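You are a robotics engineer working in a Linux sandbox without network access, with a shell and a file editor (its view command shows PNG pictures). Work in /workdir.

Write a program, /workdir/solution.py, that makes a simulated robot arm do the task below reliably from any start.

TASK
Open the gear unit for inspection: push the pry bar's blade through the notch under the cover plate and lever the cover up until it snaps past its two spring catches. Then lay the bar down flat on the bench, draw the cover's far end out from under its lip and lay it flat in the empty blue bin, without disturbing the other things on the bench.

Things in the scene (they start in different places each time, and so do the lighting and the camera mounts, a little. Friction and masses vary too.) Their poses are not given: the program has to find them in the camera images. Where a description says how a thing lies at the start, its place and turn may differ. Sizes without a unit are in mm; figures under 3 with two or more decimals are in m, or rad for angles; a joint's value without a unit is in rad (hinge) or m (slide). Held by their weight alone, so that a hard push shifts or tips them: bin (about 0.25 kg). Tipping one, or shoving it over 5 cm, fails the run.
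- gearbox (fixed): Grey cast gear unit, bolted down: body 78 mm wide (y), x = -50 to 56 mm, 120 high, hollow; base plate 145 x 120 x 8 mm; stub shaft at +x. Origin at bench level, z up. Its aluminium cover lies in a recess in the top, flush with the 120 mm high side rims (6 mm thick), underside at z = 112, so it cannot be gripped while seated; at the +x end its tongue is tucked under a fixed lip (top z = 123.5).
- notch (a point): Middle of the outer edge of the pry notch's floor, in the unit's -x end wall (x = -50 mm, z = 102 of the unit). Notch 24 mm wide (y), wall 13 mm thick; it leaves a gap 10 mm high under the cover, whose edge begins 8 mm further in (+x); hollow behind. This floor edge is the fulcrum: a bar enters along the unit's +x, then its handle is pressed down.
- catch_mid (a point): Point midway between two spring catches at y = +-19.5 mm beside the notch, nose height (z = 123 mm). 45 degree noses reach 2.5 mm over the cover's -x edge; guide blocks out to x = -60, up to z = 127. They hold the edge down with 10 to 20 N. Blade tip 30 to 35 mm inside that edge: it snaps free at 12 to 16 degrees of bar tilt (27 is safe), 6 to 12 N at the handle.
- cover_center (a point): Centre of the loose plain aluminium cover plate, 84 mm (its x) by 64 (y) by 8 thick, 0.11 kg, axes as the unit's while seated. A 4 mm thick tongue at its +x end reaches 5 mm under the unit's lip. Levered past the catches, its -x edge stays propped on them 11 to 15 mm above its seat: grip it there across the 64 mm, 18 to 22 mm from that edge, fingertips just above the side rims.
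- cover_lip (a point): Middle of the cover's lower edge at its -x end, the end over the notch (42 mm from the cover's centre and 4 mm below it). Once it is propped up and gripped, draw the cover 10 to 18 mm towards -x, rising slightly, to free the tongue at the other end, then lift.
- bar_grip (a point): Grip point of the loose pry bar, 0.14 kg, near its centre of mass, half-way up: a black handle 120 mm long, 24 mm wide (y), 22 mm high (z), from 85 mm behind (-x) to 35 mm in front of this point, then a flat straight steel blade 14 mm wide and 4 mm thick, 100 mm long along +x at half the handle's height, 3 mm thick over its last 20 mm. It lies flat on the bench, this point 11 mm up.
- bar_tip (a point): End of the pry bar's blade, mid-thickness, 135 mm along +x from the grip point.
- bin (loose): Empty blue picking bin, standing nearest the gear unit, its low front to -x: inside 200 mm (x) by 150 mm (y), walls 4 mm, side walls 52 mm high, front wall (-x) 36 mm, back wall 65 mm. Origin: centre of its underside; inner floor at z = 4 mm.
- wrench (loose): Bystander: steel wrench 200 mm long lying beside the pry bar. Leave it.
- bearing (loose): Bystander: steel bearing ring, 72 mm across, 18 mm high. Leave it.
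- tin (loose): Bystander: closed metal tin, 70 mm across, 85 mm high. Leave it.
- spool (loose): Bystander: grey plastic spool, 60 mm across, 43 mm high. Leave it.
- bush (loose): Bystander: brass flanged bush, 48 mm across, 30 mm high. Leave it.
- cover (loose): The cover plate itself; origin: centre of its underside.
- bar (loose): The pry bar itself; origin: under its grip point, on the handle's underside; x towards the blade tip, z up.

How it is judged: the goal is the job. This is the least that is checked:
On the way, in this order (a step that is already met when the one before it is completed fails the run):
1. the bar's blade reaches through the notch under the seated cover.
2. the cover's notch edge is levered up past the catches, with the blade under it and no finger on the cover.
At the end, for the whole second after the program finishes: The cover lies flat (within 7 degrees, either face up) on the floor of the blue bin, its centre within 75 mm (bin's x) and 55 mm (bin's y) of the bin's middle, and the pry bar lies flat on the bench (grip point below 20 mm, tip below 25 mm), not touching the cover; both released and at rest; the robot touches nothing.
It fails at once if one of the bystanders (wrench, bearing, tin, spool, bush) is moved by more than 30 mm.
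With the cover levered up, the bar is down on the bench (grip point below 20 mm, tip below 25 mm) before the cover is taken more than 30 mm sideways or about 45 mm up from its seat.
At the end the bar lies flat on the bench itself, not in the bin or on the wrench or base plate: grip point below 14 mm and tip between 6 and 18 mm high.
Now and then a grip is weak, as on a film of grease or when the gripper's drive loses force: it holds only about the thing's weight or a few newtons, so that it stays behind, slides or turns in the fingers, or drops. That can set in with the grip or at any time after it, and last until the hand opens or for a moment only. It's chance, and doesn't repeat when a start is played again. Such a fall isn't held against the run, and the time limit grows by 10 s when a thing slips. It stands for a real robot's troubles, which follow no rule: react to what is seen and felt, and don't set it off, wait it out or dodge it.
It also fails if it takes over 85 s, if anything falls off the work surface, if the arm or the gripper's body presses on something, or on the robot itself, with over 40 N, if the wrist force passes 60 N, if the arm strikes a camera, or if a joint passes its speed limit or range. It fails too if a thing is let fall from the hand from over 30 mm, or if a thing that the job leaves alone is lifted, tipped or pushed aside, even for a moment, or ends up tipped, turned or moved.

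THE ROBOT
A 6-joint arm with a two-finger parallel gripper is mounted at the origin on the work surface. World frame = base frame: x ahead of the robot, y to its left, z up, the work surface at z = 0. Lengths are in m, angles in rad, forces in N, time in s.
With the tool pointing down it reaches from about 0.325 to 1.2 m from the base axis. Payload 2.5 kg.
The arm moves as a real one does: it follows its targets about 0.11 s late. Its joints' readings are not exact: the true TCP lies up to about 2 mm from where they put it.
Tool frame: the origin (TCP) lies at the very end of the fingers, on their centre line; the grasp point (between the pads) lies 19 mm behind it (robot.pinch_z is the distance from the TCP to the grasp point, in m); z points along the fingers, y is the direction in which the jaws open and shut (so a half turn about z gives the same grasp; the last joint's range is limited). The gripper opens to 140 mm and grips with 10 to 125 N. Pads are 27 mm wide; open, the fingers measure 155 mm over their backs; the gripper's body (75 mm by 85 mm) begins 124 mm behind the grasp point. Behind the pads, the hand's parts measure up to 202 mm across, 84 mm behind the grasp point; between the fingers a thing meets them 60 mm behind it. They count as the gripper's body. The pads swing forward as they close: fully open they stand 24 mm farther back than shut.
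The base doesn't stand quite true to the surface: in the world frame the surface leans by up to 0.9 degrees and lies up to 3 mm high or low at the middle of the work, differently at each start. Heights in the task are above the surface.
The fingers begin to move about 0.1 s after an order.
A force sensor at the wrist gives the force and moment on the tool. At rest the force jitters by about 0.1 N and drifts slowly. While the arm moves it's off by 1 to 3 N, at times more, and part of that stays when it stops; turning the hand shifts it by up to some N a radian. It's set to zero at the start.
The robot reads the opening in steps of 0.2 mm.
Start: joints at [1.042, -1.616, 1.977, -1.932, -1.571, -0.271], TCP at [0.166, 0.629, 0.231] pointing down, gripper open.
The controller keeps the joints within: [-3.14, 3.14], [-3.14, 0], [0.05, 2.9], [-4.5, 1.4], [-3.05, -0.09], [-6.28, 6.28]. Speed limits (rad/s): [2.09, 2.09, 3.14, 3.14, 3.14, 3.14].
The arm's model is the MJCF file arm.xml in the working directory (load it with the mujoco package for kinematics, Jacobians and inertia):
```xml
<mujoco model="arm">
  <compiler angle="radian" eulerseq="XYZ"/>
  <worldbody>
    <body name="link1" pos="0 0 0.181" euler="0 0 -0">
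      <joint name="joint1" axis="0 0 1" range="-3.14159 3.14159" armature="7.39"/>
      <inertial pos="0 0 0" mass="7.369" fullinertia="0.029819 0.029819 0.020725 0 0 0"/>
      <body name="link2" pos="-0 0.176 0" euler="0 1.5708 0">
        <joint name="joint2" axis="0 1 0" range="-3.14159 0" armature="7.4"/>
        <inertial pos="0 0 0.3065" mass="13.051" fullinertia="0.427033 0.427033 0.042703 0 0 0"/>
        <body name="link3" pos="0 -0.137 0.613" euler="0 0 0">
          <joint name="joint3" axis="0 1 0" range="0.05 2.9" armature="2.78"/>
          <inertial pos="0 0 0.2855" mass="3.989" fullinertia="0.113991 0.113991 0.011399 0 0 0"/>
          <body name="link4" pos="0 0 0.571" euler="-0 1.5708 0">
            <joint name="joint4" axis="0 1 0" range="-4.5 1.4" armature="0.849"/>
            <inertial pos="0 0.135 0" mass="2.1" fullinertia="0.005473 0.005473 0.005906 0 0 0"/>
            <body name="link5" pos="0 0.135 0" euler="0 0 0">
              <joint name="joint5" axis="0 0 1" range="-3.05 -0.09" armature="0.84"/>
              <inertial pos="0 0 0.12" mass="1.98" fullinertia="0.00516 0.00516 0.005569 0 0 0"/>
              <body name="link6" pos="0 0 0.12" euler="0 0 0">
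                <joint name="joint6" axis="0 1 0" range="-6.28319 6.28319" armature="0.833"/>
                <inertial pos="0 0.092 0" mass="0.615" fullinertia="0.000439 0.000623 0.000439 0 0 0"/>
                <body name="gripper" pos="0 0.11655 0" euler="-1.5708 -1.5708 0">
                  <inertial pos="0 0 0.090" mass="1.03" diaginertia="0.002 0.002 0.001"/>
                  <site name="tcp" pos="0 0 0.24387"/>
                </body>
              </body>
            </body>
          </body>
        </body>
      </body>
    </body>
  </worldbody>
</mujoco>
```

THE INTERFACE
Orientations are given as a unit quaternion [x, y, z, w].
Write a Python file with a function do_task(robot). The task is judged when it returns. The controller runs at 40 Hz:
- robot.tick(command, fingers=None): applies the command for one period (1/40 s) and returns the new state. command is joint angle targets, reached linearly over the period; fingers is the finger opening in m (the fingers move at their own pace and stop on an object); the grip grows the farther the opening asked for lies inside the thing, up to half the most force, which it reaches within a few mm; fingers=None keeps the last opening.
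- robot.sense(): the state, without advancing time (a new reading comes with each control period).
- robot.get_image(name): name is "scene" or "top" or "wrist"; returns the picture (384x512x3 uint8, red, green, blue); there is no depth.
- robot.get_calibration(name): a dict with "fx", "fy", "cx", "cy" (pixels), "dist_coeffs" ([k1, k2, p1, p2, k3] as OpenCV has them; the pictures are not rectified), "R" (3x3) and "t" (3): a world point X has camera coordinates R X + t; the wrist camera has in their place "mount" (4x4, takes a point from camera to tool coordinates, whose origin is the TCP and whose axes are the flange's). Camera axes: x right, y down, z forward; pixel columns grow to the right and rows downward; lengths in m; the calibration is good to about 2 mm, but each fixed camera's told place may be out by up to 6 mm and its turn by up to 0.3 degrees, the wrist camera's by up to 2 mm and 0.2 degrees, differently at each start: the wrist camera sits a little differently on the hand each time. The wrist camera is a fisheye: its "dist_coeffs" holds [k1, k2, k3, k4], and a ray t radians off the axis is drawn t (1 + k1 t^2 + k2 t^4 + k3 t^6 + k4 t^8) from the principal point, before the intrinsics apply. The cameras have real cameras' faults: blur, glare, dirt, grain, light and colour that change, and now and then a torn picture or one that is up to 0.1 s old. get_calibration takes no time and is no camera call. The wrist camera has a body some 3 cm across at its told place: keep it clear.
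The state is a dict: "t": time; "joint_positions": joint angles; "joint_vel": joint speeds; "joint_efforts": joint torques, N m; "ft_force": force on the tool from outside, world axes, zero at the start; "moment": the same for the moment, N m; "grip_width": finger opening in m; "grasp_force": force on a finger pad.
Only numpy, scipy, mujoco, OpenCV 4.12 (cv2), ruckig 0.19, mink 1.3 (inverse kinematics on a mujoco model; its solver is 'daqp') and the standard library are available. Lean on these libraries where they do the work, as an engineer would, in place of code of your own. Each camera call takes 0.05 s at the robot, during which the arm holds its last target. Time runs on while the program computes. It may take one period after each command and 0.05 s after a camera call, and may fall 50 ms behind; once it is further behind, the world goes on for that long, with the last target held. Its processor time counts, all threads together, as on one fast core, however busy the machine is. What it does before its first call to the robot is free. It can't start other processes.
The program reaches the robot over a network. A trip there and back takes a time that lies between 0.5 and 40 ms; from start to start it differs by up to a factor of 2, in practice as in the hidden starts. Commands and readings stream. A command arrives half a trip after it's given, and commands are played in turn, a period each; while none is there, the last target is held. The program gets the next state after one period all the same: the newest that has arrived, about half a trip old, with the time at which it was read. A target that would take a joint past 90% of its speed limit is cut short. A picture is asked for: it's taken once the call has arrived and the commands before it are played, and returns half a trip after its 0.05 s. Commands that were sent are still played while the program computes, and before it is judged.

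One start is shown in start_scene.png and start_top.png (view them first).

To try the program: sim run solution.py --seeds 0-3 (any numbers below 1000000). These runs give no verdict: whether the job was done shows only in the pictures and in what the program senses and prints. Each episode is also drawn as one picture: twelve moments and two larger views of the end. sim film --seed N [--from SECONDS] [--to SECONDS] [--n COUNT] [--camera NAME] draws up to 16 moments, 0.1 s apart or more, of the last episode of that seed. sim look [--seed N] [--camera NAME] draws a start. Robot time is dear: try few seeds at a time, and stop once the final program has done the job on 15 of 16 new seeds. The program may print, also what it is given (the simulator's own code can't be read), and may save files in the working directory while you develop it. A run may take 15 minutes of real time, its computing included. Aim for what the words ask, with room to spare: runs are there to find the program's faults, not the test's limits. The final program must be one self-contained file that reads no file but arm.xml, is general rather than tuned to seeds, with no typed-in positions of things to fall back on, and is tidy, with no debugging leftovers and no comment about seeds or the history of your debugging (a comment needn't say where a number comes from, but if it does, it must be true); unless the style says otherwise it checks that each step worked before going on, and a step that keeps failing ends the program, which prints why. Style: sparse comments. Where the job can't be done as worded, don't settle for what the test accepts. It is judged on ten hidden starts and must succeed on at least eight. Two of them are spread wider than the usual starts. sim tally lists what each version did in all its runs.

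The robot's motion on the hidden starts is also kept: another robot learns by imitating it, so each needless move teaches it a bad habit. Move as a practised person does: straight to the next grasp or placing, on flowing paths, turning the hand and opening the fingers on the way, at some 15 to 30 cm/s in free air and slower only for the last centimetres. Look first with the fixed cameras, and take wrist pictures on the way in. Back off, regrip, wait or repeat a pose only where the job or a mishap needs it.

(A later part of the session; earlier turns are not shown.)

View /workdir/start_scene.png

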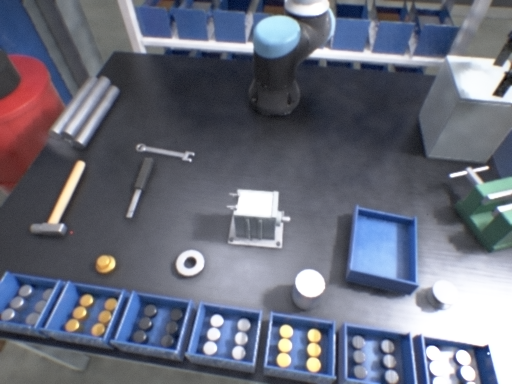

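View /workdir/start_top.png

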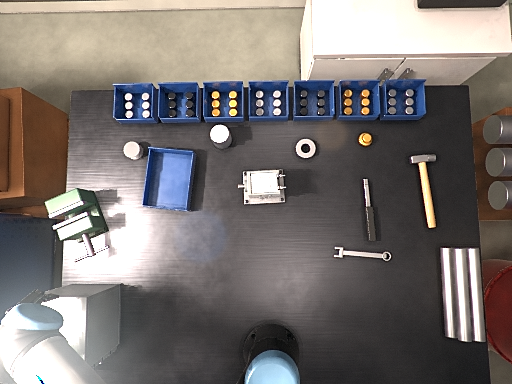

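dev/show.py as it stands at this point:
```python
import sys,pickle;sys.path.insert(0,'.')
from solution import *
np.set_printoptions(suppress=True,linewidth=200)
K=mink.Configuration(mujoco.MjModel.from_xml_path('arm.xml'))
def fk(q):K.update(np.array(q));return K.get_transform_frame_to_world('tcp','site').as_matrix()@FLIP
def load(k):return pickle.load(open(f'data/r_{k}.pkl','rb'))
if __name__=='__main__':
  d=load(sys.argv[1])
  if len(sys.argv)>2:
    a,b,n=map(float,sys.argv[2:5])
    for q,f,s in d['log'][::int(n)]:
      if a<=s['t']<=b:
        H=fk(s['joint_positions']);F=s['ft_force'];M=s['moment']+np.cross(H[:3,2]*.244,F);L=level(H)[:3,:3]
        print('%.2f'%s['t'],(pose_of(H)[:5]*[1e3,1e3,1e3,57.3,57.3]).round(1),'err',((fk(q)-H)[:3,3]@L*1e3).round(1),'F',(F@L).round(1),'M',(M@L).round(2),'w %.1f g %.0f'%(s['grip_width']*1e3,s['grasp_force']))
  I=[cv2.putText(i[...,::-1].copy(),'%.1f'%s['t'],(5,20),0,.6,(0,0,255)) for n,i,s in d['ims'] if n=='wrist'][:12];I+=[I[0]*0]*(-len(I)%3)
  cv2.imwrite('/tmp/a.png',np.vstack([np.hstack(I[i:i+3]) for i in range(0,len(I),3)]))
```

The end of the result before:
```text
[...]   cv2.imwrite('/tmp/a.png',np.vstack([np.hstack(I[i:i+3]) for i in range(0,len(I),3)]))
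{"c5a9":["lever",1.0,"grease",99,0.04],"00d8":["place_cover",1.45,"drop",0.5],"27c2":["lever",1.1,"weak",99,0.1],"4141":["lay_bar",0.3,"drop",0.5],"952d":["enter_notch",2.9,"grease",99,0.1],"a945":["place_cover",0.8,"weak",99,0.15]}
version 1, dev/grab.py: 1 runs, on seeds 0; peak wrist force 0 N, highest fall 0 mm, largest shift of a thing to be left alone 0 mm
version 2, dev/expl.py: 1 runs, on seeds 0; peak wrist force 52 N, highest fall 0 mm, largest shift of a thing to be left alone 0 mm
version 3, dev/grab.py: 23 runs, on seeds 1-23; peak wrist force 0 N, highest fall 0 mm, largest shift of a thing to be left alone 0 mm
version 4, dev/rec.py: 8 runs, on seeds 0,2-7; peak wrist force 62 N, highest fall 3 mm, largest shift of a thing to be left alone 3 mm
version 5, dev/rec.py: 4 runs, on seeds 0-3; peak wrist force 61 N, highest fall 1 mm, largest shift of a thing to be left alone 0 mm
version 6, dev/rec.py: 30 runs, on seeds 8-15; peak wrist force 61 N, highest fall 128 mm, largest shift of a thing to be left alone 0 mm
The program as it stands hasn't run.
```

```bash
cd /workdir && sed -n 1000,1200p solution.py
```

```bash
cd /workdir && ls -t pics | head -20; python dev/show.py a945 18 30 4
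```

```text
            low_end = BUTT if tilt < 0 else TIP
            return Leg(spot @ local(low_end[0, 3] / MM, 0, height, tilt) @ inv(low_end) @ pivot, speed)

        def at_spot():
            offset = inv(leg(0, FEEL).goal) @ arm.hand() @ self.held @ pivot
            return np.linalg.norm(offset[:2, 3]) < 0.006 and offset[2, 3] < (0.02 if careful else 0.012)

        if apart(bar, spot) > 0.045:
            legs.append(leg(115 if apart(self.tin, spot) < 0.3 else 70, FREE))
        legs += [leg(16, NEAR), leg(-10, CREEP)] if careful else [leg(6, FREE), leg(-9, FEEL)]
        end = arm.move(*legs, carried=self.held @ pivot, abort=self.bar_lost,
                       touch=lambda: arm.push(30)[2] > (3.5 if at_spot() else 18))
        self.blade_in = self.blade_in and self.tip_depth() > -55
        print("DBG lay",end,round((inv(leg(0, FEEL).goal) @ arm.hand() @ self.held @ pivot)[2,3]*1e3,1),round(apart(bar,spot),3))
        if end == "abort":
            self.bar = self.held = None
            raise Mishap("the bar fell from the fingers")
        if not at_spot():
            arm.move(Leg(arm.target @ local(-15, 0, 10), NEAR))
            raise Mishap("the bar met something on its way down")
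        arm.release(BAR_OPENING)
        self.bar, self.held = at_height(level(arm.hand() @ self.held), spot[2, 3]), None

    # The cover

    def cover_lost(self):
        return not self.arm.holds(COVER_WIDTH)

    def bin_cover(self, attempt):
        """Move the cover into the bin; False if it turns out to be seated."""
        if self.empty_grips > 1:
            return False
        cover = self.find_cover() if attempt else self.view_propped_cover()
        if not self.in_bin(cover):
            self.place_cover(self.take_cover(cover))
        return True

    def in_bin(self, cover):
        x, y, z = (inv(self.bin) @ cover)[:3, 3] / MM
        return abs(x) < 75 and abs(y) < 55 and z < 20 and cover[2, 2] > np.cos(np.radians(6))

    def in_recess(self, cover):
        x, y, z, yaw = pose_of(inv(self.unit) @ cover)[:4]
        return abs(y) < 0.003 and z > 0.1 and x < 0.004 and abs(yaw) < 0.06

    def view_propped_cover(self):
        self.arm.move(*self.arm.route(self.unit @ local(-22, 0, 172), COVER_OPENING))
        views = self.unit_views + [self.arm.wrist_view()]
        self.unit = refine(views, HOUSING, self.unit, self.unit, spread(2, 2, 2, 1))
        return self.unit @ hinged_cover(9)

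    def find_cover(self):
        """Look for the cover on the unit, on the bench and in the bin, nearest place first."""
        arm, unit = self.arm, self.unit
        over_unit = level(unit) @ local(-45, 0, 200)
        over_bin = frame([*self.bin[:2, 3], 0, pose_of(unit)[3]]) @ local(-120, 0, 250)
        between = level(unit) @ local(45, 0, 280)
        stations = sorted([over_unit, over_bin], key=lambda T: apart(T @ local(x=50), arm.target)) + [between]
        if apart(arm.target, unit @ local(x=-25)) < 0.02:
            stations.insert(0, arm.target)
        for station in stations:
            if station is not arm.target:
                arm.move(*arm.route(station, 0.1))
            view = arm.wrist_view().in_red()
            print("DBG patch",patchiness(view, unit @ local(z=112), 28, 20))
            if apart(station, unit) < 0.048 and patchiness(view, unit @ local(z=112), 28, 20) < 0.5:
                slid = [unit @ local(x=x) @ hinged_cover(9) for x in np.arange(-24, 3, 0.5)]
                return max(slid, key=lambda T: Profiles(view, COVER_NOSE, T, 0).strength.sum())
            options = search_cover(view, 2, lambda x, y: beyond(unit, 0.07, x, y) & ~beyond(station, 0.35, x, y))
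            options += search_cover(view, 120, lambda x, y: ~beyond(unit, 0.07, x, y))
            quality, cover = best(options)
            print("DBG cover",round(quality,2),(pose_of(inv(unit)@cover)*[1e3,1e3,1e3,57,57,57]).round(1))
            if quality > 0.4:
                return cover
        raise Mishap("the cover is not in sight")

    def hand_fits(self, hand):
        """Whether the open hand stays clear of the unit, the bin's walls and the tin."""
        points = apply(hand, MM * np.array([(x, side * y, z) for x in (-19, 0, 19) for side in (-1, 1) for y, z in
                                            ((40, 0), (52, 0), (52, 50), (75, 75), (85, 105), (40, 105), (0, 105))]))
        x, y, z = apply(inv(self.unit), points).T / MM
        hits = (x > -55) & (x < 60) & (np.abs(y) < 44) & (z < np.where(x > 40, 125, 120))
        hits |= (x > -75) & (x < -37) & (np.abs(y) < 28) & (z < 128)
        hits |= (x > 50) & (x < 95) & (np.abs(y) < 25) & (z < 90)
        hits |= (np.abs(x - 3) < 75) & (np.abs(y) < 63) & (z < 12)
        x, y, z = apply(inv(self.bin), points).T / MM
        hits |= (np.abs(np.maximum(np.abs(x) - 102, np.abs(y) - 77)) < 8) & (z < 70)
        hits |= ~beyond(self.tin, 0.042, *points.T[:2]) & (z < 90)
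        return not hits.any()

    def take_cover(self, cover):
        """Grip the cover across its width and return its frame in the hand."""
        arm = self.arm
        if (inv(self.unit) @ cover)[0, 0] < 0:
            cover = cover @ local(yaw=180)
        on_unit = cover[2, 3] > 0.08
        tips = (self.unit @ local(-22, 0, 123.2 - self.empty_grips))[2, 3] if on_unit else cover[2, 3] - 8 * MM
        opening = COVER_OPENING if self.in_recess(cover) else 0.084
        grasps = [at_height(level(cover @ local(x=x)), tips) for x in (-22, 0, 22)]
        grasp = next((T for T in grasps if self.in_recess(cover) or self.hand_fits(T)), None)
        if grasp is None:
            raise Failure("the cover lies where the fingers cannot get at it")
        grasp = grasp @ local(z=-set_back(COVER_WIDTH))
        if self.in_recess(cover):
            legs = [Leg(grasp @ local(z=25), opening=opening)] if arm.opening > opening else []
            legs.append(Leg(grasp, NEAR))
        else:
            legs = [Leg(at_height(grasp, 0.16), opening=opening), Leg(grasp @ local(z=6 if on_unit else 16), NEAR),
                    Leg(grasp @ local(z=0 if on_unit else -6), CREEP)]
        if arm.move(*legs, touch=lambda: arm.push()[2] > 6):
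            arm.move(Leg(arm.target @ local(z=set_back(opening) - set_back(COVER_WIDTH) + 1.2), NEAR))
            arm.wait(4)
        for _ in range(3):
            arm.grip(COVER_WIDTH, gently=not self.in_recess(cover))
            if arm.holds_firmly(COVER_WIDTH):
                return inv(arm.target) @ cover
            empty = self.cover_lost()
            arm.release(opening)
            if empty:
                self.empty_grips += self.in_recess(cover)
                break
        raise Mishap("no firm grip on the cover")

    def place_cover(self, held):
        """Free the tongue, carry the cover over and set it down far end first."""
        arm = self.arm
        cover, far_end = arm.target @ held, local(42)
        tongue = cover @ far_end
        spot = frame([*self.bin[:2, 3], self.unit[2, 3] + 4 * MM, pose_of(cover)[3]])

        def over_spot(height, x=0):
            return spot @ local(42 + x, 0, height, 5)

        legs = []
        if self.in_recess(cover):
            # The near edge is raised off the catches first, or it would drag them along.
            draw = np.clip(14 + (inv(self.unit) @ cover)[0, 3] / MM, 4, 14)
            legs = [Leg(tongue @ local(-1, 0, 0, 3), 0.04, turn_rate=0.25), Leg(tongue @ local(-draw, 0, 0.5, 3.5), 0.05)]
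        freed = legs[-1].goal if legs else tongue
        legs += [Leg(at_height(freed, 0.16)), Leg(over_spot(125)), Leg(over_spot(75))]

        def lifted():
            return (arm.hand() @ held @ far_end)[2, 3] - tongue[2, 3]

        def giving_way():
            return not arm.holds_firmly(COVER_WIDTH) and apart(arm.hand() @ held, cover) < 0.03

        end = arm.move(*legs, carried=held @ far_end, abort=lambda: giving_way() or self.cover_lost(),
                       touch=lambda: giving_way() and lifted() < 0.008 or np.linalg.norm(arm.push()) > 25)
        if end:
            if not self.cover_lost() and apart(arm.target @ held, cover) > 0.12:
                raise Failure("the cover struck something on its way")
            if not self.cover_lost() and lifted() > 0.012:
                arm.move(Leg(at_height(freed, arm.target[2, 3] - 0.01)), Leg(freed @ local(z=5), 0.05),
                         carried=held @ far_end, touch=lambda: arm.push()[2] > 6, abort=self.cover_lost)
            arm.release(COVER_OPENING)
            raise Mishap("the cover slipped or stuck")

        def in_hand(view):
            T = align(view.in_red(), COVER, arm.hand() @ held, (8, 3, 1))
            shown = evidence(view, COVER, refine([view], COVER, T, T, spread(2, 2, 1.5, 1, 1.5, 1)))
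            return [min(shown["left"], shown["right"], shown["far"])]

        def height():
            return (arm.hand() @ held @ far_end)[2, 3] - spot[2, 3]

        legs = [Leg(over_spot(7), 0.2)]
        q = arm.look(in_hand, 0.3, settle=False)[0]
        print("DBG inhand",q)
        if q < 0.3:
            # A cover that has swung down is trailed along the floor so that it folds flat.
            legs = [Leg(over_spot(75, 45), NEAR), Leg(over_spot(7), 0.04)]
        end = arm.move(*legs, Leg(over_spot(-7), 0.013), carried=held @ far_end, abort=self.cover_lost,
                       touch=lambda: arm.push(30)[2] > (2.5 if height() < 0.008 else 14))
        print("DBG place",end,round(height()*1e3,1))
        arm.release(0.084)
        arm.move(Leg(at_height(level(arm.target), 0.11)))

        def lying(view):
            T = fit(view.in_red(), COVER, spot, (14, 10, 8), spread(15, 15, 3, 10, 1.5, 1.5))
            return cover_score(view, T), T

        quality, cover = arm.look(lying, 0.35)
        print("DBG lying",round(quality,2),(pose_of(inv(spot)@cover)*[1e3,1e3,1e3,57,57,57]).round(1))
        if quality < 0.3 or not self.in_bin(cover):
            raise Mishap("the cover does not lie flat where it was put")


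def do_task(robot):
    try:
        Job(robot).run()
        print("done: the cover lies in the bin and the bar on the bench")
    except Failure as failure:
        print(f"stopped: {failure}")
```

```text
film_67_15.png
film_67_14.png
film_67_13.png
film_67_12.png
film_67_11.png
film_67_10.png
film_61_15.png
film_61_14.png
film_61_13.png
film_61_12.png
film_61_11.png
film_61_10.png
film_61_9.png
film_61_8.png
film_53_15.png
film_53_14.png
film_53_13.png
film_53_12.png
film_53_11.png
film_53_10.png
18.02 [459.9  62.7 161.1  69.6   0.2] err [  0.3   0.3 -13.4] F [-0.9 -0.1  0.4] M [ 0.04 -0.24 -0.01] w 75.0 g 0
18.12 [459.8  63.  151.9  69.6   0.2] err [  0.3   0.2 -14.2] F [-1.3  0.7  0.5] M [-0.15 -0.34  0.  ] w 75.0 g 0
18.22 [459.8  63.2 142.   69.6   0.1] err [  0.3   0.1 -14.3] F [ 0.3  0.8 -0.7] M [-0.2   0.05  0.  ] w 75.0 g 0
18.32 [459.9  63.5 132.   69.6   0.1] err [  0.3   0.1 -13.4] F [-0.7  0.7 -0.1] M [-0.16 -0.16 -0.  ] w 75.0 g 0
18.42 [459.8  63.7 122.5  69.6   0. ] err [ 0.2 -0.  -7.9] F [-1.4  0.  -0.7] M [-0.01 -0.34  0.01] w 75.0 g 0
18.52 [459.7  63.9 116.3  69.6   0. ] err [ 0.1 -0.2 -1.9] F [-0.6  0.1 -0.7] M [-0.02 -0.16  0.01] w 75.0 g 0
18.62 [459.8  63.9 114.6  69.6   0. ] err [ 0.  -0.2 -0.2] F [-0.   0.2  0.1] M [-0.05 -0.   -0.  ] w 75.0 g 0
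18.72 [459.5  64.  114.3  69.6   0. ] err [ 0.1 -0.5  0.1] F [-2.5  8.6  4.7] M [ 1.02  0.04 -0.  ] w 60.1 g 65
18.82 [459.4  64.  114.1  69.6   0. ] err [ 0.1 -0.6  0.5] F [-2.4  7.2  4.7] M [ 0.79  0.02 -0.08] w 60.1 g 65
18.92 [459.3  64.  114.2  69.6   0.1] err [-0.1 -0.6  1.8] F [-1.6  5.3  1.8] M [ 0.71 -0.14 -0.07] w 60.1 g 64
19.02 [459.3  63.9 115.1  69.6   0.9] err [-0.4 -0.6  2.5] F [-1.3  8.   4.8] M [ 1.15 -0.25  0.13] w 60.1 g 65
19.12 [459.2  63.7 116.6  69.6   2.1] err [-3.2 -0.6  2.1] F [2.1 7.  3.5] M [ 0.7  -0.51  0.2 ] w 60.1 g 65
19.22 [458.6  62.  117.9  69.6   2.9] err [-6.3 -0.5  2. ] F [2.4 5.4 2.4] M [ 0.75 -0.38  0.19] w 60.1 g 65
19.32 [457.4  58.4 119.2  69.6   3.2] err [-6.4 -0.4  1.8] F [12.4  7.2  8.9] M [ 1.04 -1.25  0.26] w 60.1 g 65
19.42 [455.8  54.2 120.4  69.6   3.4] err [-2.6 -0.4  3.6] F [2.3 5.6 2.6] M [ 0.61 -0.16  0.22] w 60.1 g 65
19.52 [455.   52.2 122.4  69.6   3.5] err [-0.5 -0.5 11.3] F [-0.2  1.9 -1.7] M [ 0.13 -0.17  0.08] w 60.1 g 64
19.62 [454.9  51.8 129.4  69.5   3.5] err [-0.  -0.4 18.6] F [-0.5 -0.1 -1.4] M [ 0.02 -0.24 -0.01] w 60.1 g 64
19.72 [455.1  51.7 141.9  69.5   3.5] err [ 0.3 -0.  19.9] F [-0.4  0.5 -0.9] M [-0.11 -0.18  0.  ] w 61.2 g 49
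19.82 [455.3  51.9 155.8  69.5   3.5] err [ 1.2  0.8 13.4] F [-0.8 -0.7 -1.1] M [ 0.15 -0.28 -0.01] w 63.8 g 3
19.92 [455.3  52.8 165.9  69.5   3.5] err [0.4 0.6 3.8] F [-0.4 -0.2  1. ] M [ 0.06 -0.26 -0.01] w 63.8 g 3
20.02 [455.2  53.3 169.3  69.5   3.4] err [-0.6 -0.1  1.2] F [ 0.   0.1 -0.5] M [-0.   -0.14  0.01] w 63.8 g 3
20.12 [455.   52.9 170.1  69.5   3.5] err [-1.  -0.7  1.2] F [ 0.2 -0.3 -1.2] M [ 0.08 -0.09 -0.  ] w 63.8 g 3
20.22 [455.2  52.1 170.9  69.5   3.5] err [-0.3 -0.2 -2.6] F [ 0.3 -0.1 -0.4] M [ 0.01 -0.03 -0.  ] w 63.8 g 3
20.32 [455.4  51.7 169.5  69.5   3.5] err [ 0.1  0.1 -6.2] F [-0.3 -0.4 -0.3] M [ 0.07 -0.2   0.  ] w 63.8 g 3
20.42 [455.4  51.8 165.3  69.5   3.5] err [ 0.1  0.  -7. ] F [-0.6 -0.8 -0.6] M [ 0.18 -0.27 -0.  ] w 63.8 g 3
20.52 [455.4  51.9 160.4  69.5   3.5] err [ 0.2 -0.  -7. ] F [-0.1  0.4 -0.4] M [-0.09 -0.15 -0.  ] w 63.8 g 3
20.62 [455.4  52.  155.4  69.5   3.5] err [ 0.2 -0.1 -7. ] F [-1.  -0.1 -1. ] M [ 0.03 -0.38 -0.01] w 63.8 g 3
20.72 [455.4  52.1 150.4  69.5   3.5] err [ 0.2 -0.1 -7. ] F [-0.3  0.8 -1.5] M [-0.21 -0.18  0.02] w 63.8 g 3
20.82 [455.4  52.3 145.4  69.5   3.5] err [ 0.2 -0.1 -7. ] F [-0.4  0.3 -0.7] M [-0.08 -0.24  0.01] w 63.8 g 3
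20.92 [455.5  52.4 140.4  69.5   3.5] err [ 0.2 -0.1 -7.1] F [-0.1  0.5 -0.8] M [-0.13 -0.17  0.  ] w 63.8 g 3
21.02 [455.5  52.5 135.4  69.5   3.5] err [ 0.2 -0.1 -7. ] F [-0.4  0.2 -0.4] M [-0.05 -0.24  0.  ] w 63.8 g 3
21.12 [455.5  52.6 130.4  69.5   3.5] err [ 0.1 -0.1 -4.5] F [ 0.5 -0.1 -0.8] M [ 0.03  0.   -0.  ] w 63.8 g 3
21.22 [455.4  52.7 126.9  69.5   3.5] err [ 0.1 -0.2 -1. ] F [ 0.  -0.4 -0.8] M [ 0.11 -0.14 -0.01] w 63.8 g 3
21.32 [455.5  52.7 125.9  69.5   3.5] err [ 0.  -0.2 -0. ] F [-0.3 -0.2  0.2] M [ 0.06 -0.25  0.02] w 64.7 g 0
21.52 [455.7  52.7 125.9  69.5   3.5] err [-0.  -0.  -0.2] F [-0.1 -0.2  0.4] M [ 0.06 -0.19  0.  ] w 75.0 g 0
21.62 [455.7  52.6 125.8  69.5   3.5] err [-0.6  0.  -3.6] F [0.3 0.1 0.5] M [-0.01 -0.15  0.  ] w 75.0 g 0
21.72 [455.8  52.3 123.8  69.6   2.8] err [-1.4  0.2 -7.5] F [0.7 1.  2.9] M [ 0.05 -0.16 -0.01] w 75.0 g 1
21.82 [455.3  51.6 118.7  69.6   1.3] err [-0.8 -0.1 -4.3] F [-1.3  2.8  1.9] M [-0.16 -0.32  0.  ] w 75.0 g 1
21.92 [455.2  50.9 115.5  69.6   0.3] err [-0.2  0.1 -1.1] F [0.9 0.8 5.6] M [ 0.29  0.06 -0.03] w 75.0 g 2
22.02 [455.   50.7 114.5  69.6   0.1] err [ 0.1 -0.1 -0.1] F [1.1 8.2 3.1] M [ 0.87 -0.17 -0.12] w 69.2 g 4
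```

```bash
cd /workdir && python dev/show.py a945 21.6 30 1; sim film --seed 11 --from 21 --to 22.2 --n 8 --camera wrist
```

```text
21.62 [455.7  52.6 125.8  69.5   3.5] err [-0.6  0.  -3.6] F [0.3 0.1 0.5] M [-0.01 -0.15  0.  ] w 75.0 g 0
21.64 [455.7  52.6 125.6  69.5   3.4] err [-0.9  0.  -5. ] F [0.4 0.3 0.6] M [-0.06 -0.13  0.01] w 75.0 g 0
21.67 [455.7  52.6 125.2  69.6   3.3] err [-1.1  0.1 -6.2] F [1.1 0.6 1.2] M [-0.1  -0.02  0.02] w 75.0 g 0
21.69 [455.8  52.5 124.6  69.6   3. ] err [-1.3  0.1 -7. ] F [1.1 1.2 3.9] M [ 0.07 -0.1  -0.02] w 75.0 g 1
21.72 [455.8  52.3 123.8  69.6   2.8] err [-1.4  0.2 -7.5] F [0.7 1.  2.9] M [ 0.05 -0.16 -0.01] w 75.0 g 1
21.74 [455.8  52.2 122.7  69.6   2.4] err [-1.4  0.2 -7.4] F [0.5 1.  3.4] M [ 0.18 -0.16 -0.03] w 75.0 g 1
21.77 [455.6  52.  121.4  69.6   2.1] err [-1.3  0.1 -6.6] F [-0.1  1.9  3. ] M [ 0.14 -0.04 -0.02] w 75.0 g 1
21.79 [455.4  51.8 120.   69.6   1.7] err [-1.1 -0.  -5.5] F [-0.7  2.   2.6] M [ 0.17 -0.13  0.  ] w 75.0 g 1
21.82 [455.3  51.6 118.7  69.6   1.3] err [-0.8 -0.1 -4.3] F [-1.3  2.8  1.9] M [-0.16 -0.32  0.  ] w 75.0 g 1
21.84 [455.2  51.4 117.5  69.6   0.9] err [-0.6 -0.  -3.2] F [-1.8  1.5  2. ] M [ 0.01 -0.45 -0.01] w 75.0 g 1
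21.87 [455.1  51.2 116.5  69.6   0.7] err [-0.4 -0.1 -2.2] F [0.1 2.1 5.1] M [ 0.11 -0.22 -0.06] w 75.0 g 2
21.89 [455.1  51.1 115.9  69.6   0.4] err [-0.3 -0.  -1.5] F [1.  1.9 7.6] M [ 0.35 -0.08 -0.06] w 75.0 g 3
21.92 [455.2  50.9 115.5  69.6   0.3] err [-0.2  0.1 -1.1] F [0.9 0.8 5.6] M [ 0.29  0.06 -0.03] w 75.0 g 2
21.94 [455.2  50.8 115.1  69.6   0.2] err [-0.1  0.1 -0.7] F [-0.3  0.3  0.7] M [-0.02 -0.01  0.  ] w 75.0 g 0
21.97 [455.1  50.7 114.8  69.6   0.1] err [ 0.   0.  -0.4] F [-0.2  0.6  0.3] M [-0.1  -0.03 -0.01] w 75.0 g 0
21.99 [455.   50.7 114.6  69.6   0.1] err [ 0.1 -0.  -0.2] F [-0.2  0.8  0.6] M [-0.05 -0.03 -0.01] w 74.0 g 0
22.02 [455.   50.7 114.5  69.6   0.1] err [ 0.1 -0.1 -0.1] F [1.1 8.2 3.1] M [ 0.87 -0.17 -0.12] w 69.2 g 4
22.04 [454.6  50.9 114.3  69.6   0. ] err [ 0.  -0.5  0.1] F [ 2.4 24.4  5.9] M [ 2.94 -0.06 -0.26] w 63.2 g 13
22.07 [453.4  51.3 113.5  69.6   0. ] err [ 0.  -1.7  0.9] F [-4.7 35.2 71.5] M [ 1.88  0.8  -0.08] w 58.0 g 63
picture: /workdir/pics/part_2_11.png
```

View /workdir/pics/part_2_11.png

View /tmp/a.png

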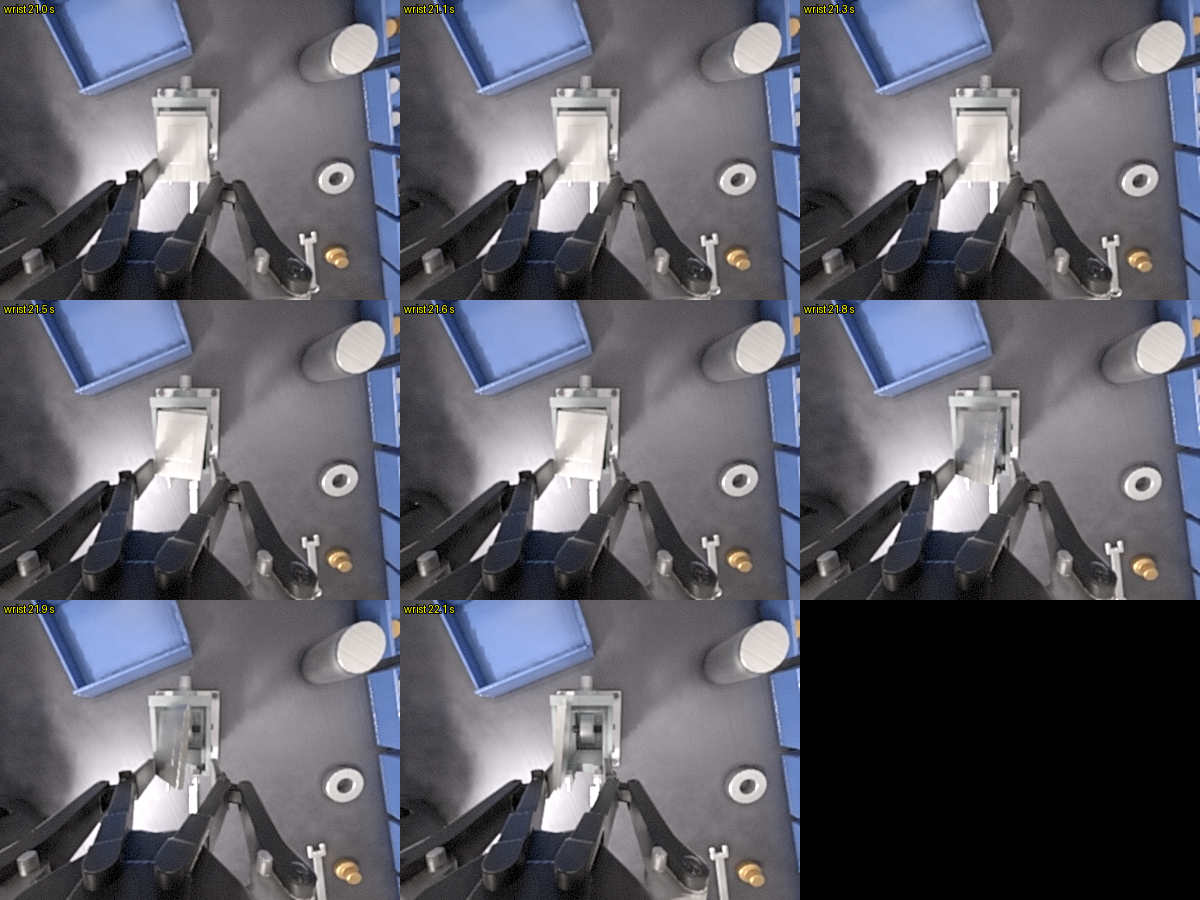

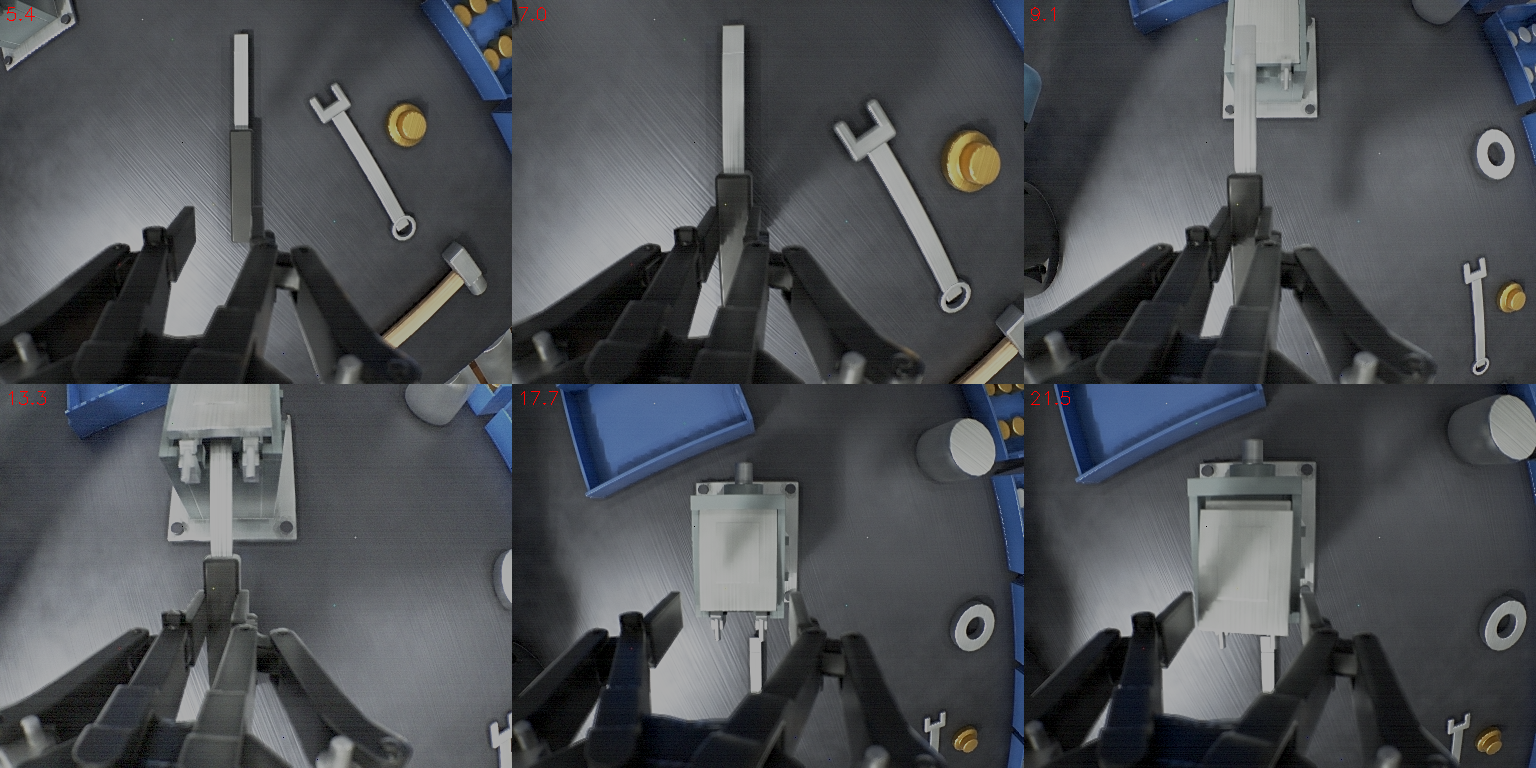

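```bash
cd /workdir && cat > dev/g.py <<'E'
import sys,glob;sys.path.insert(0,'dev')
from show import *
for p in sorted(glob.glob('data/r_*.pkl')):
    k=p[7:11];d=load(k);L=d['log'];segs=[];cur=None
    for i,(q,f,s) in enumerate(L):
        on=f is not None and (abs(f-.012)<1e-6 or abs(f-.052)<1e-6)
        if on and cur is None:cur=[i,i]
        if on:cur[1]=i
        if not on and cur:segs.append(cur);cur=None
    out=[]
    for a,b in segs:
        g=np.array([s['grasp_force'] for _,_,s in L[a+12:b]]);
        F=max(np.linalg.norm(s['ft_force']) for _,_,s in L[a:a+14])
        if len(g):out.append('t%.1f z%.1f F%.0f g%.0f-%.0f'%(L[a][2]['t'],fk(L[a+8][2]['joint_positions'])[2,3]*1e3,F,g.min(),g.max()))
    print(k,' | '.join(out))
E
python dev/g.py
```

```text
0017 t9.7 z10.2 F5 g45-69 | t25.2 z122.2 F13 g63-63
00d8 t6.7 z7.9 F39 g63-63 | t19.7 z121.2 F5 g65-66 | t32.2 z-1.0 F21 g0-63 | t43.2 z-1.2 F21 g62-63
03cc t6.8 z6.4 F9 g63-64 | t19.1 z117.0 F20 g62-63
07cf t6.3 z3.1 F43 g62-63 | t19.7 z117.1 F11 g63-63
26e0 t8.7 z4.1 F14 g62-62 | t25.1 z124.0 F10 g63-63
27c2 t7.0 z2.8 F36 g27-63 | t8.2 z1.9 F34 g20-64 | t9.4 z2.1 F35 g63-64 | t17.6 z79.4 F2 g34-64
396b t9.6 z4.0 F5 g63-64 | t24.9 z119.4 F15 g62-63
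4141 t6.9 z7.3 F18 g62-63 | t14.8 z80.2 F2 g0-0 | t21.7 z45.7 F16 g33-67 | t27.5 z119.1 F15 g63-63
430d t6.7 z6.4 F17 g63-63 | t15.5 z5.6 F16 g62-63 | t26.6 z117.5 F21 g64-65
5707 t6.9 z5.5 F36 g63-63 | t20.4 z117.5 F14 g62-63
5aa7 t6.6 z5.4 F11 g62-63 | t18.6 z118.7 F16 g63-63 | t19.8 z118.7 F15 g63-63
6bf5 t8.4 z9.1 F35 g62-63 | t23.2 z119.3 F15 g63-64
899e t6.8 z9.1 F34 g62-63 | t19.2 z122.6 F14 g62-63
952d t6.7 z4.1 F19 g63-63 | t18.0 z7.7 F24 g62-62 | t29.1 z119.1 F31 g64-65
a945 t6.7 z6.9 F30 g63-64 | t18.5 z114.3 F28 g64-65
c5a9 t6.3 z4.2 F24 g27-62 | t7.4 z5.5 F24 g62-62 | t16.7 z76.2 F2 g64-65 | t24.2 z119.1 F16 g63-63
```

```bash
cd /workdir && python dev/show.py 07cf 6.2 6.9 1; echo; python dev/show.py 27c2 6.9 7.6 1; echo;  python dev/show.py 5aa7 6.6 7.1 1; echo; python dev/show.py 0017 9.7 24 1 | awk '$NF<58' | head -30
```

```text
6.21 [ 422.5 -183.2    6.7  -32.6    0. ] err [ 0.2 -0.  -3.6] F [-2.5 -0.2 -0.3] M [ 0.04 -0.6  -0.02] w 45.9 g 0
6.23 [ 422.5 -183.2    5.5  -32.6    0. ] err [ 0.2 -0.  -2.4] F [-2.6  0.2 -0.6] M [-0.04 -0.64 -0.02] w 45.9 g 0
6.26 [ 422.5 -183.2    4.6  -32.6    0. ] err [ 0.2 -0.  -1.5] F [-2.3  0.1 -0.2] M [-0.02 -0.54 -0.01] w 45.9 g 0
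6.28 [ 422.5 -183.2    4.1  -32.6    0. ] err [ 0.2 -0.  -1. ] F [-2.2 -0.3 -0.7] M [ 0.09 -0.52 -0.01] w 45.9 g 0
6.31 [ 422.5 -183.2    3.7  -32.6    0. ] err [ 0.2 -0.  -0.6] F [-2.1 -0.4 -0.6] M [ 0.1  -0.5  -0.01] w 45.9 g 0
6.33 [ 422.5 -183.2    3.4  -32.6    0. ] err [ 0.2 -0.  -0.3] F [-2.5 -0.3 -0.5] M [ 0.07 -0.61 -0.03] w 45.9 g 0
6.36 [ 422.5 -183.2    3.2  -32.6    0. ] err [ 0.2 -0.  -0.2] F [-2.3 -0.3 -0.4] M [ 0.05 -0.56 -0.03] w 45.9 g 0
6.38 [ 422.5 -183.3    3.2  -32.6    0. ] err [ 0.1 -0.  -0.1] F [-2.4 -0.5 -0.2] M [ 0.11 -0.57 -0.02] w 45.9 g 0
6.41 [ 422.6 -183.3    3.1  -32.6    0. ] err [ 0.1 -0.  -0. ] F [-2.3 -0.5  0.1] M [ 0.12 -0.55 -0.01] w 45.9 g 0
6.43 [ 422.6 -183.3    3.1  -32.6    0. ] err [ 0.1 -0.  -0. ] F [-2.2 -0.   0.1] M [ 0.01 -0.53 -0.01] w 45.9 g 0
6.46 [ 422.6 -183.3    3.1  -32.6    0. ] err [ 0.1 -0.   0. ] F [-2.5 -0.5  0. ] M [ 0.1  -0.58 -0.03] w 45.0 g 0
6.48 [ 422.6 -183.3    3.1  -32.6    0. ] err [ 0. -0.  0.] F [-2.1 -0.3 -0.1] M [ 0.07 -0.5  -0.02] w 40.0 g 0
6.51 [ 422.6 -183.3    3.1  -32.6    0. ] err [ 0. -0.  0.] F [-2.  -0.3  0. ] M [ 0.08 -0.47 -0.02] w 34.0 g 0
6.53 [ 422.6 -183.3    3.1  -32.6    0. ] err [ 0. -0.  0.] F [-2.2 -0.4 -0.1] M [ 0.09 -0.53 -0.01] w 27.9 g 0
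6.56 [ 422.7 -183.4    3.1  -32.6   -0. ] err [-0.1  0.  -0. ] F [-14.4   1.8  40.4] M [0.2  0.24 0.  ] w 22.3 g 37
6.58 [ 423.  -183.7    3.5  -32.6   -0.1] err [-0.5  0.1 -0.4] F [-1.9 -0.5  5.4] M [ 0.12 -0.6  -0.02] w 21.0 g 63
6.61 [ 423.  -183.7    3.4  -32.6   -0.1] err [-0.5  0.1 -0.3] F [-1.  -0.1  5.6] M [ 0.02 -0.58 -0.01] w 21.0 g 63
6.72 [ 423.  -183.7    3.4  -32.6   -0.1] err [-0.5  0.1 -0.3] F [-1.4 -0.   5.4] M [ 0.05 -0.45  0.01] w 21.0 g 63
6.75 [ 423.  -183.7    3.4  -32.6   -0.1] err [-0.5  0.1 -0.2] F [-1.5  0.2  5.2] M [ 0.01 -0.47  0.  ] w 21.0 g 63
6.78 [ 423.  -183.7    3.4  -32.6   -0.1] err [-0.5  0.1  0. ] F [-1.4  0.1  5.2] M [ 0.02 -0.45  0.01] w 21.0 g 63
6.80 [ 423.  -183.7    3.4  -32.6   -0.1] err [-0.5  0.1  0.5] F [-1.3  0.1  4.5] M [ 0.03 -0.51 -0.  ] w 21.0 g 63
6.83 [ 423.  -183.7    3.4  -32.6   -0.1] err [-0.5  0.1  1.3] F [-0.9 -0.1  3.3] M [ 0.01 -0.53 -0.02] w 21.0 g 63
6.85 [ 423.  -183.7    3.5  -32.6   -0. ] err [-0.4  0.1  2.5] F [-1.3 -0.   1. ] M [-0.02 -0.49 -0.01] w 21.0 g 62
6.88 [ 422.8 -183.5    3.5  -32.6   -0. ] err [-0.2  0.1  4.2] F [-1.7  0.  -1.7] M [-0.02 -0.41  0.01] w 21.0 g 62
6.90 [ 422.7 -183.4    3.7  -32.6    0. ] err [-0.   0.   6.3] F [-2.  -0.2 -2.4] M [ 0.05 -0.44 -0.01] w 21.0 g 62

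6.90 [ 437.5 -364.9   16.6 -173.8    0. ] err [  0.1  -0.1 -11.8] F [1.4 0.1 1.4] M [-0.03  0.36 -0.01] w 40.0 g 0
6.92 [ 437.5 -364.9   14.2 -173.8    0. ] err [  0.   -0.  -10.4] F [ 0.7  0.1 -0.5] M [-0.02  0.18  0.  ] w 40.0 g 0
6.95 [ 437.4 -364.9   11.9 -173.8   -0. ] err [ 0.  -0.  -8.7] F [ 1.5 -0.7  0.2] M [ 0.16  0.36 -0.  ] w 40.0 g 0
6.97 [ 437.4 -364.8    9.8 -173.8   -0. ] err [-0.   0.  -6.9] F [ 1.5 -0.6  0. ] M [0.15 0.39 0.  ] w 40.0 g 0
7.00 [ 437.4 -364.8    8.  -173.8   -0. ] err [-0.1  0.1 -5.2] F [1.8 0.2 0.3] M [-0.06  0.45 -0.  ] w 40.0 g 0
7.03 [ 437.3 -364.8    6.5 -173.8   -0. ] err [-0.1  0.1 -3.7] F [1.8 0.1 0.2] M [-0.02  0.48 -0.01] w 40.0 g 0
7.05 [ 437.3 -364.7    5.3 -173.8   -0. ] err [-0.1  0.2 -2.4] F [ 1.4  0.1 -0.2] M [-0.03  0.34 -0.01] w 40.0 g 0
7.08 [ 437.3 -364.7    4.4 -173.8   -0. ] err [-0.1  0.2 -1.5] F [0.9 0.5 0.2] M [-0.12  0.25  0.02] w 40.0 g 0
7.10 [ 437.3 -364.7    3.7 -173.8   -0. ] err [-0.1  0.2 -0.9] F [ 0.5  0.3 -0.1] M [-0.08  0.14 -0.  ] w 40.0 g 0
7.12 [ 437.3 -364.7    3.3 -173.8   -0. ] err [-0.1  0.2 -0.5] F [ 0.6  0.3 -0.1] M [-0.06  0.17 -0.01] w 40.0 g 0
7.15 [ 437.3 -364.7    3.1 -173.8   -0. ] err [-0.1  0.2 -0.3] F [ 0.9  0.5 -0. ] M [-0.13  0.25 -0.01] w 40.0 g 0
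7.17 [ 437.3 -364.7    3.  -173.8   -0. ] err [-0.1  0.1 -0.1] F [0.8 0.9 0.3] M [-0.22  0.21  0.  ] w 39.1 g 0
7.20 [ 437.3 -364.8    2.9 -173.8   -0. ] err [-0.1  0.1 -0.1] F [0.8 0.9 0.3] M [-0.22  0.19  0.  ] w 34.0 g 0
7.22 [ 437.4 -364.8    2.8 -173.8   -0. ] err [-0.   0.1 -0. ] F [0.8 0.8 0.4] M [-0.21  0.22  0.  ] w 28.1 g 0
7.25 [ 437.4 -364.8    2.8 -173.8   -0. ] err [-0.  0. -0.] F [  6.6 -10.6  34. ] M [-0.81 -0.42  0.01] w 22.3 g 28
7.28 [ 437.6 -365.3    3.2 -173.8    0. ] err [ 0.2 -0.5 -0.4] F [0.1 1.5 5.6] M [-0.28  0.22 -0.  ] w 20.3 g 63
7.30 [ 437.7 -365.3    3.2 -173.8    0. ] err [ 0.2 -0.5 -0.4] F [1.8 0.4 7. ] M [-0.21  0.19  0.01] w 20.3 g 63
7.42 [ 437.7 -365.3    3.2 -173.8    0. ] err [ 0.2 -0.5 -0.4] F [1.6 0.2 7.1] M [-0.24  0.17  0.01] w 20.3 g 63
7.44 [ 437.7 -365.3    3.2 -173.8    0. ] err [ 0.2 -0.5 -0.3] F [0.9 0.6 5.9] M [-0.1   0.32  0.02] w 20.3 g 63
7.47 [ 437.7 -365.3    3.2 -173.8    0. ] err [ 0.2 -0.5 -0. ] F [1.1 0.7 6.4] M [-0.19  0.22  0.02] w 20.3 g 63
7.49 [ 437.7 -365.3    3.2 -173.8    0. ] err [ 0.2 -0.5  0.5] F [1.2 0.6 6.1] M [-0.2   0.26  0.03] w 20.3 g 63
7.52 [ 437.6 -365.2    3.2 -173.8    0. ] err [ 0.2 -0.4  1.4] F [0.8 0.7 1.8] M [-0.01  0.3  -0.02] w 22.5 g 27
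7.54 [ 437.5 -365.1    3.1 -173.8    0. ] err [-0.1  0.1  0. ] F [1.2 0.4 0.9] M [-0.03  0.34  0.  ] w 23.2 g 11
7.57 [ 437.4 -364.9    3.1 -173.8    0. ] err [-0.1  0.3  0. ] F [ 1.3  0.5 -0.2] M [-0.12  0.33 -0.01] w 23.6 g 5
7.59 [ 437.4 -364.9    3.3 -173.8   -0. ] err [-0.2  0.4 -0.2] F [1.3 0.4 0. ] M [-0.11  0.28 -0.01] w 23.8 g 3

6.61 [ 365.1 -309.3    5.8    2.6    0. ] err [ 0.1 -0.2 -0.7] F [-0.2  1.8 -0.4] M [-0.44 -0.04 -0.01] w 40.0 g 0
6.63 [ 365.1 -309.3    5.5    2.6    0. ] err [ 0.1 -0.2 -0.4] F [-0.4  1.9 -0.4] M [-0.46 -0.1  -0.02] w 40.0 g 0
6.66 [ 365.1 -309.4    5.3    2.6    0. ] err [ 0.1 -0.2 -0.2] F [-0.6  1.7 -0.3] M [-0.42 -0.14 -0.01] w 40.0 g 0
6.68 [ 365.1 -309.4    5.2    2.6    0. ] err [ 0.1 -0.1 -0.1] F [-0.5  1.8 -0.6] M [-0.45 -0.11 -0.02] w 35.9 g 0
6.71 [ 365.2 -309.4    5.1    2.6    0. ] err [ 0.1 -0.1 -0. ] F [-0.2  1.7 -0.2] M [-0.42 -0.06 -0.02] w 30.1 g 0
6.73 [ 365.2 -309.4    5.1    2.6    0. ] err [ 0.  -0.1 -0. ] F [-0.8  9.   6.1] M [ 0.34 -0.1  -0.  ] w 24.0 g 3
6.76 [ 365.3 -309.8    5.4    2.6   -0. ] err [-0.1  0.3 -0.3] F [1.7 0.3 2.4] M [-0.45  0.11 -0.03] w 20.8 g 62
6.78 [ 365.4 -309.9    5.4    2.6   -0. ] err [-0.2  0.4 -0.3] F [-0.5  1.7  3.8] M [-0.36  0.01 -0.03] w 20.8 g 63
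6.88 [ 365.4 -309.9    5.4    2.6   -0. ] err [-0.2  0.4 -0.3] F [-0.7  2.3  6.3] M [-0.34 -0.01 -0.02] w 20.8 g 63
6.91 [ 365.4 -309.9    5.4    2.6   -0. ] err [-0.2  0.4 -0.2] F [-0.8  2.1  6.3] M [-0.29 -0.02 -0.03] w 20.8 g 63
6.93 [ 365.4 -309.9    5.4    2.6   -0. ] err [-0.2  0.4  0. ] F [-0.5  2.1  5.9] M [-0.34  0.03 -0.03] w 20.8 g 63
6.96 [ 365.4 -309.9    5.4    2.6   -0. ] err [-0.2  0.4  0.5] F [-0.4  1.7  4.9] M [-0.4  -0.04 -0.03] w 20.8 g 63
6.98 [ 365.4 -309.9    5.5    2.6   -0. ] err [-0.2  0.4  1.3] F [0.1 0.9 1.5] M [-0.42 -0.08 -0.03] w 20.8 g 62
7.01 [ 365.4 -309.8    5.5    2.6   -0. ] err [-0.1  0.3  2.5] F [ 0.   1.7 -1.2] M [-0.47 -0.04 -0.02] w 20.8 g 62
7.03 [ 365.2 -309.6    5.6    2.6   -0. ] err [-0.   0.1  4.1] F [-0.3  2.5 -2.5] M [-0.59 -0.06 -0.03] w 20.8 g 62
7.06 [ 365.2 -309.4    5.9    2.6    0. ] err [ 0.1 -0.1  6.1] F [-0.2  2.1 -3.2] M [-0.5  -0.05 -0.03] w 20.8 g 62
7.08 [ 365.1 -309.3    6.5    2.6    0. ] err [ 0.1 -0.2  8.3] F [-0.1  2.1 -3.3] M [-0.5  -0.02 -0.04] w 20.8 g 62

9.71 [ 511.3 -252.2    9.7   78.2    0. ] err [0.1 0.1 0.6] F [0.3 0.7 0.2] M [-0.16  0.06 -0.01] w 48.0 g 0
9.73 [ 511.3 -252.2    9.9   78.2    0. ] err [0.1 0.1 0.3] F [0.  0.8 0. ] M [-0.2  -0.   -0.01] w 48.0 g 0
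9.76 [ 511.3 -252.2   10.1   78.2    0. ] err [0.1 0.1 0.2] F [-0.1  0.3  0.3] M [-0.07 -0.02  0.01] w 48.0 g 0
9.78 [ 511.3 -252.2   10.2   78.2    0. ] err [0.1 0.1 0.1] F [0.  0.3 0.1] M [-0.06 -0.01  0.  ] w 47.1 g 0
9.81 [ 511.3 -252.2   10.2   78.2    0. ] err [0.1 0.1 0. ] F [0.  0.2 0.1] M [-0.04 -0.01 -0.02] w 42.0 g 0
9.83 [ 511.3 -252.1   10.2   78.2    0. ] err [0.  0.1 0. ] F [-0.1  0.3 -0.2] M [-0.07 -0.02 -0.02] w 36.1 g 0
9.86 [ 511.2 -252.1   10.2   78.2    0. ] err [ 0.  0. -0.] F [ 0.1  0.3 -0.3] M [-0.09  0.04 -0.01] w 29.8 g 0
9.88 [ 511.2 -252.1   10.2   78.2    0. ] err [ 0. -0. -0.] F [-1.6  0.7  1.2] M [-1.55 -0.12 -0.02] w 23.6 g 4
10.80 [ 510.8 -251.7   29.1   78.2   -0. ] err [-0.3 -0.5 27.9] F [-0.5 -0.1 -4.2] M [ 0.05 -0.15  0.01] w 21.0 g 52
10.82 [ 510.8 -251.8   33.4   78.2   -0. ] err [-0.2 -0.4 29. ] F [-0.5  0.2 -3.3] M [-0.03 -0.12 -0.  ] w 21.2 g 49
10.85 [ 510.9 -251.8   38.    78.2   -0. ] err [-0.2 -0.4 29.6] F [-0.6 -0.5 -2.1] M [ 0.13 -0.14 -0.  ] w 21.2 g 48
10.88 [ 510.9 -251.9   42.9   78.2   -0. ] err [-0.1 -0.4 29.9] F [-0.9 -0.3 -1.9] M [ 0.08 -0.23 -0.  ] w 21.2 g 47
10.90 [ 511.  -251.9   47.9   78.2   -0. ] err [ 0.1 -0.5 29.7] F [-1.3 -0.1 -0.4] M [ 0.06 -0.31 -0.03] w 21.2 g 47
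10.93 [ 511.1 -252.    53.1   78.2   -0. ] err [ 0.5 -0.7 29.2] F [ 0.3  0.4 -0.5] M [-0.1   0.08 -0.  ] w 21.2 g 47
10.95 [ 511.1 -252.    58.4   78.2   -0. ] err [ 1.  -1.1 28.4] F [-1.   1.4 -1. ] M [-0.31 -0.22 -0.02] w 21.2 g 47
10.97 [ 511.3 -252.    63.5   78.2   -0. ] err [ 1.8 -1.7 27.2] F [-1.2  0.8 -1. ] M [-0.17 -0.26 -0.01] w 21.4 g 47
11.00 [ 511.4 -251.9   68.6   78.2   -0. ] err [ 2.9 -2.6 25.9] F [0.  0.2 0.1] M [-0.02  0.05  0.  ] w 21.4 g 47
11.03 [ 511.7 -251.8   73.6   78.2   -0. ] err [ 4.2 -3.7 24.4] F [0.2 2.3 0.5] M [-0.49  0.14 -0.  ] w 21.4 g 47
11.05 [ 512.1 -251.6   78.3   78.2   -0.1] err [ 5.8 -5.  22.8] F [-0.3  2.  -0.8] M [-0.4   0.   -0.01] w 21.4 g 47
11.07 [ 512.7 -251.2   82.9   78.2   -0.1] err [ 7.4 -6.5 21.2] F [-0.3  1.8  0. ] M [-0.33  0.04 -0.  ] w 21.4 g 47
11.10 [ 513.5 -250.6   87.1   78.3   -0.2] err [ 9.2 -8.1 19.7] F [-0.8  2.2 -0.4] M [-0.38 -0.08 -0.01] w 21.4 g 47
11.12 [ 514.6 -249.8   91.1   78.3   -0.3] err [11.1 -9.8 18.3] F [-0.7  1.3  0.2] M [-0.18 -0.05 -0.02] w 21.4 g 47
11.15 [ 516.1 -248.7   94.7   78.4   -0.4] err [ 13.  -11.6  17.2] F [ 0.3 -0.5 -0.5] M [ 0.27  0.22 -0.02] w 21.4 g 47
11.18 [ 517.9 -247.4   98.1   78.5   -0.6] err [ 14.9 -13.4  16.4] F [-1.4 -0.3 -0.5] M [ 0.23 -0.18 -0.02] w 21.4 g 47
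11.20 [ 520.  -245.8  101.3   78.6   -0.7] err [ 16.8 -15.1  15.9] F [-0.7 -0.4 -1.2] M [0.25 0.   0.01] w 21.4 g 47
11.22 [ 522.5 -243.9  104.2   78.7   -1. ] err [ 18.6 -16.9  15.8] F [-0.7  1.  -1. ] M [-0.08  0.    0.  ] w 21.4 g 47
11.25 [ 525.4 -241.8  107.    78.9   -1.2] err [ 20.2 -18.5  16. ] F [-1.2  0.9 -1.9] M [-0.05 -0.11  0.  ] w 21.4 g 47
11.28 [ 528.6 -239.4  109.8   79.    -1.5] err [ 21.7 -20.   16.3] F [-2.5  2.2 -0.5] M [-0.38 -0.4  -0.03] w 21.4 g 47
11.30 [ 532.2 -236.7  112.5   79.2   -1.8] err [ 22.8 -21.2  16.8] F [-1.7  1.9 -1.8] M [-0.28 -0.22 -0.04] w 21.4 g 47
11.32 [ 536.1 -233.8  115.2   79.4   -2.2] err [ 23.8 -22.3  17.2] F [-0.3  1.2 -1.5] M [-0.16  0.14 -0.01] w 21.4 g 47
Traceback (most recent call last):
  File "/workdir/dev/show.py", line 14, in <module>
    print('%.2f'%s['t'],(pose_of(H)[:5]*[1e3,1e3,1e3,57.3,57.3]).round(1),'err',((fk(q)-H)[:3,3]@L*1e3).round(1),'F',(F@L).round(1),'M',(M@L).round(2),'w %.1f g %.0f'%(s['grip_width']*1e3,s['grasp_force']))
    ~~~~~^^^^^^^^^^^^^^^^^^^^^^^^^^^^^^^^^^^^^^^^^^^^^^^^^^^^^^^^^^^^^^^^^^^^^^^^^^^^^^^^^^^^^^^^^^^^^^^^^^^^^^^^^^^^^^^^^^^^^^^^^^^^^^^^^^^^^^^^^^^^^^^^^^^^^^^^^^^^^^^^^^^^^^^^^^^^^^^^^^^^^^^^^^^^^^^^^^^^^
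BrokenPipeError: [Errno 32] Broken pipe
```

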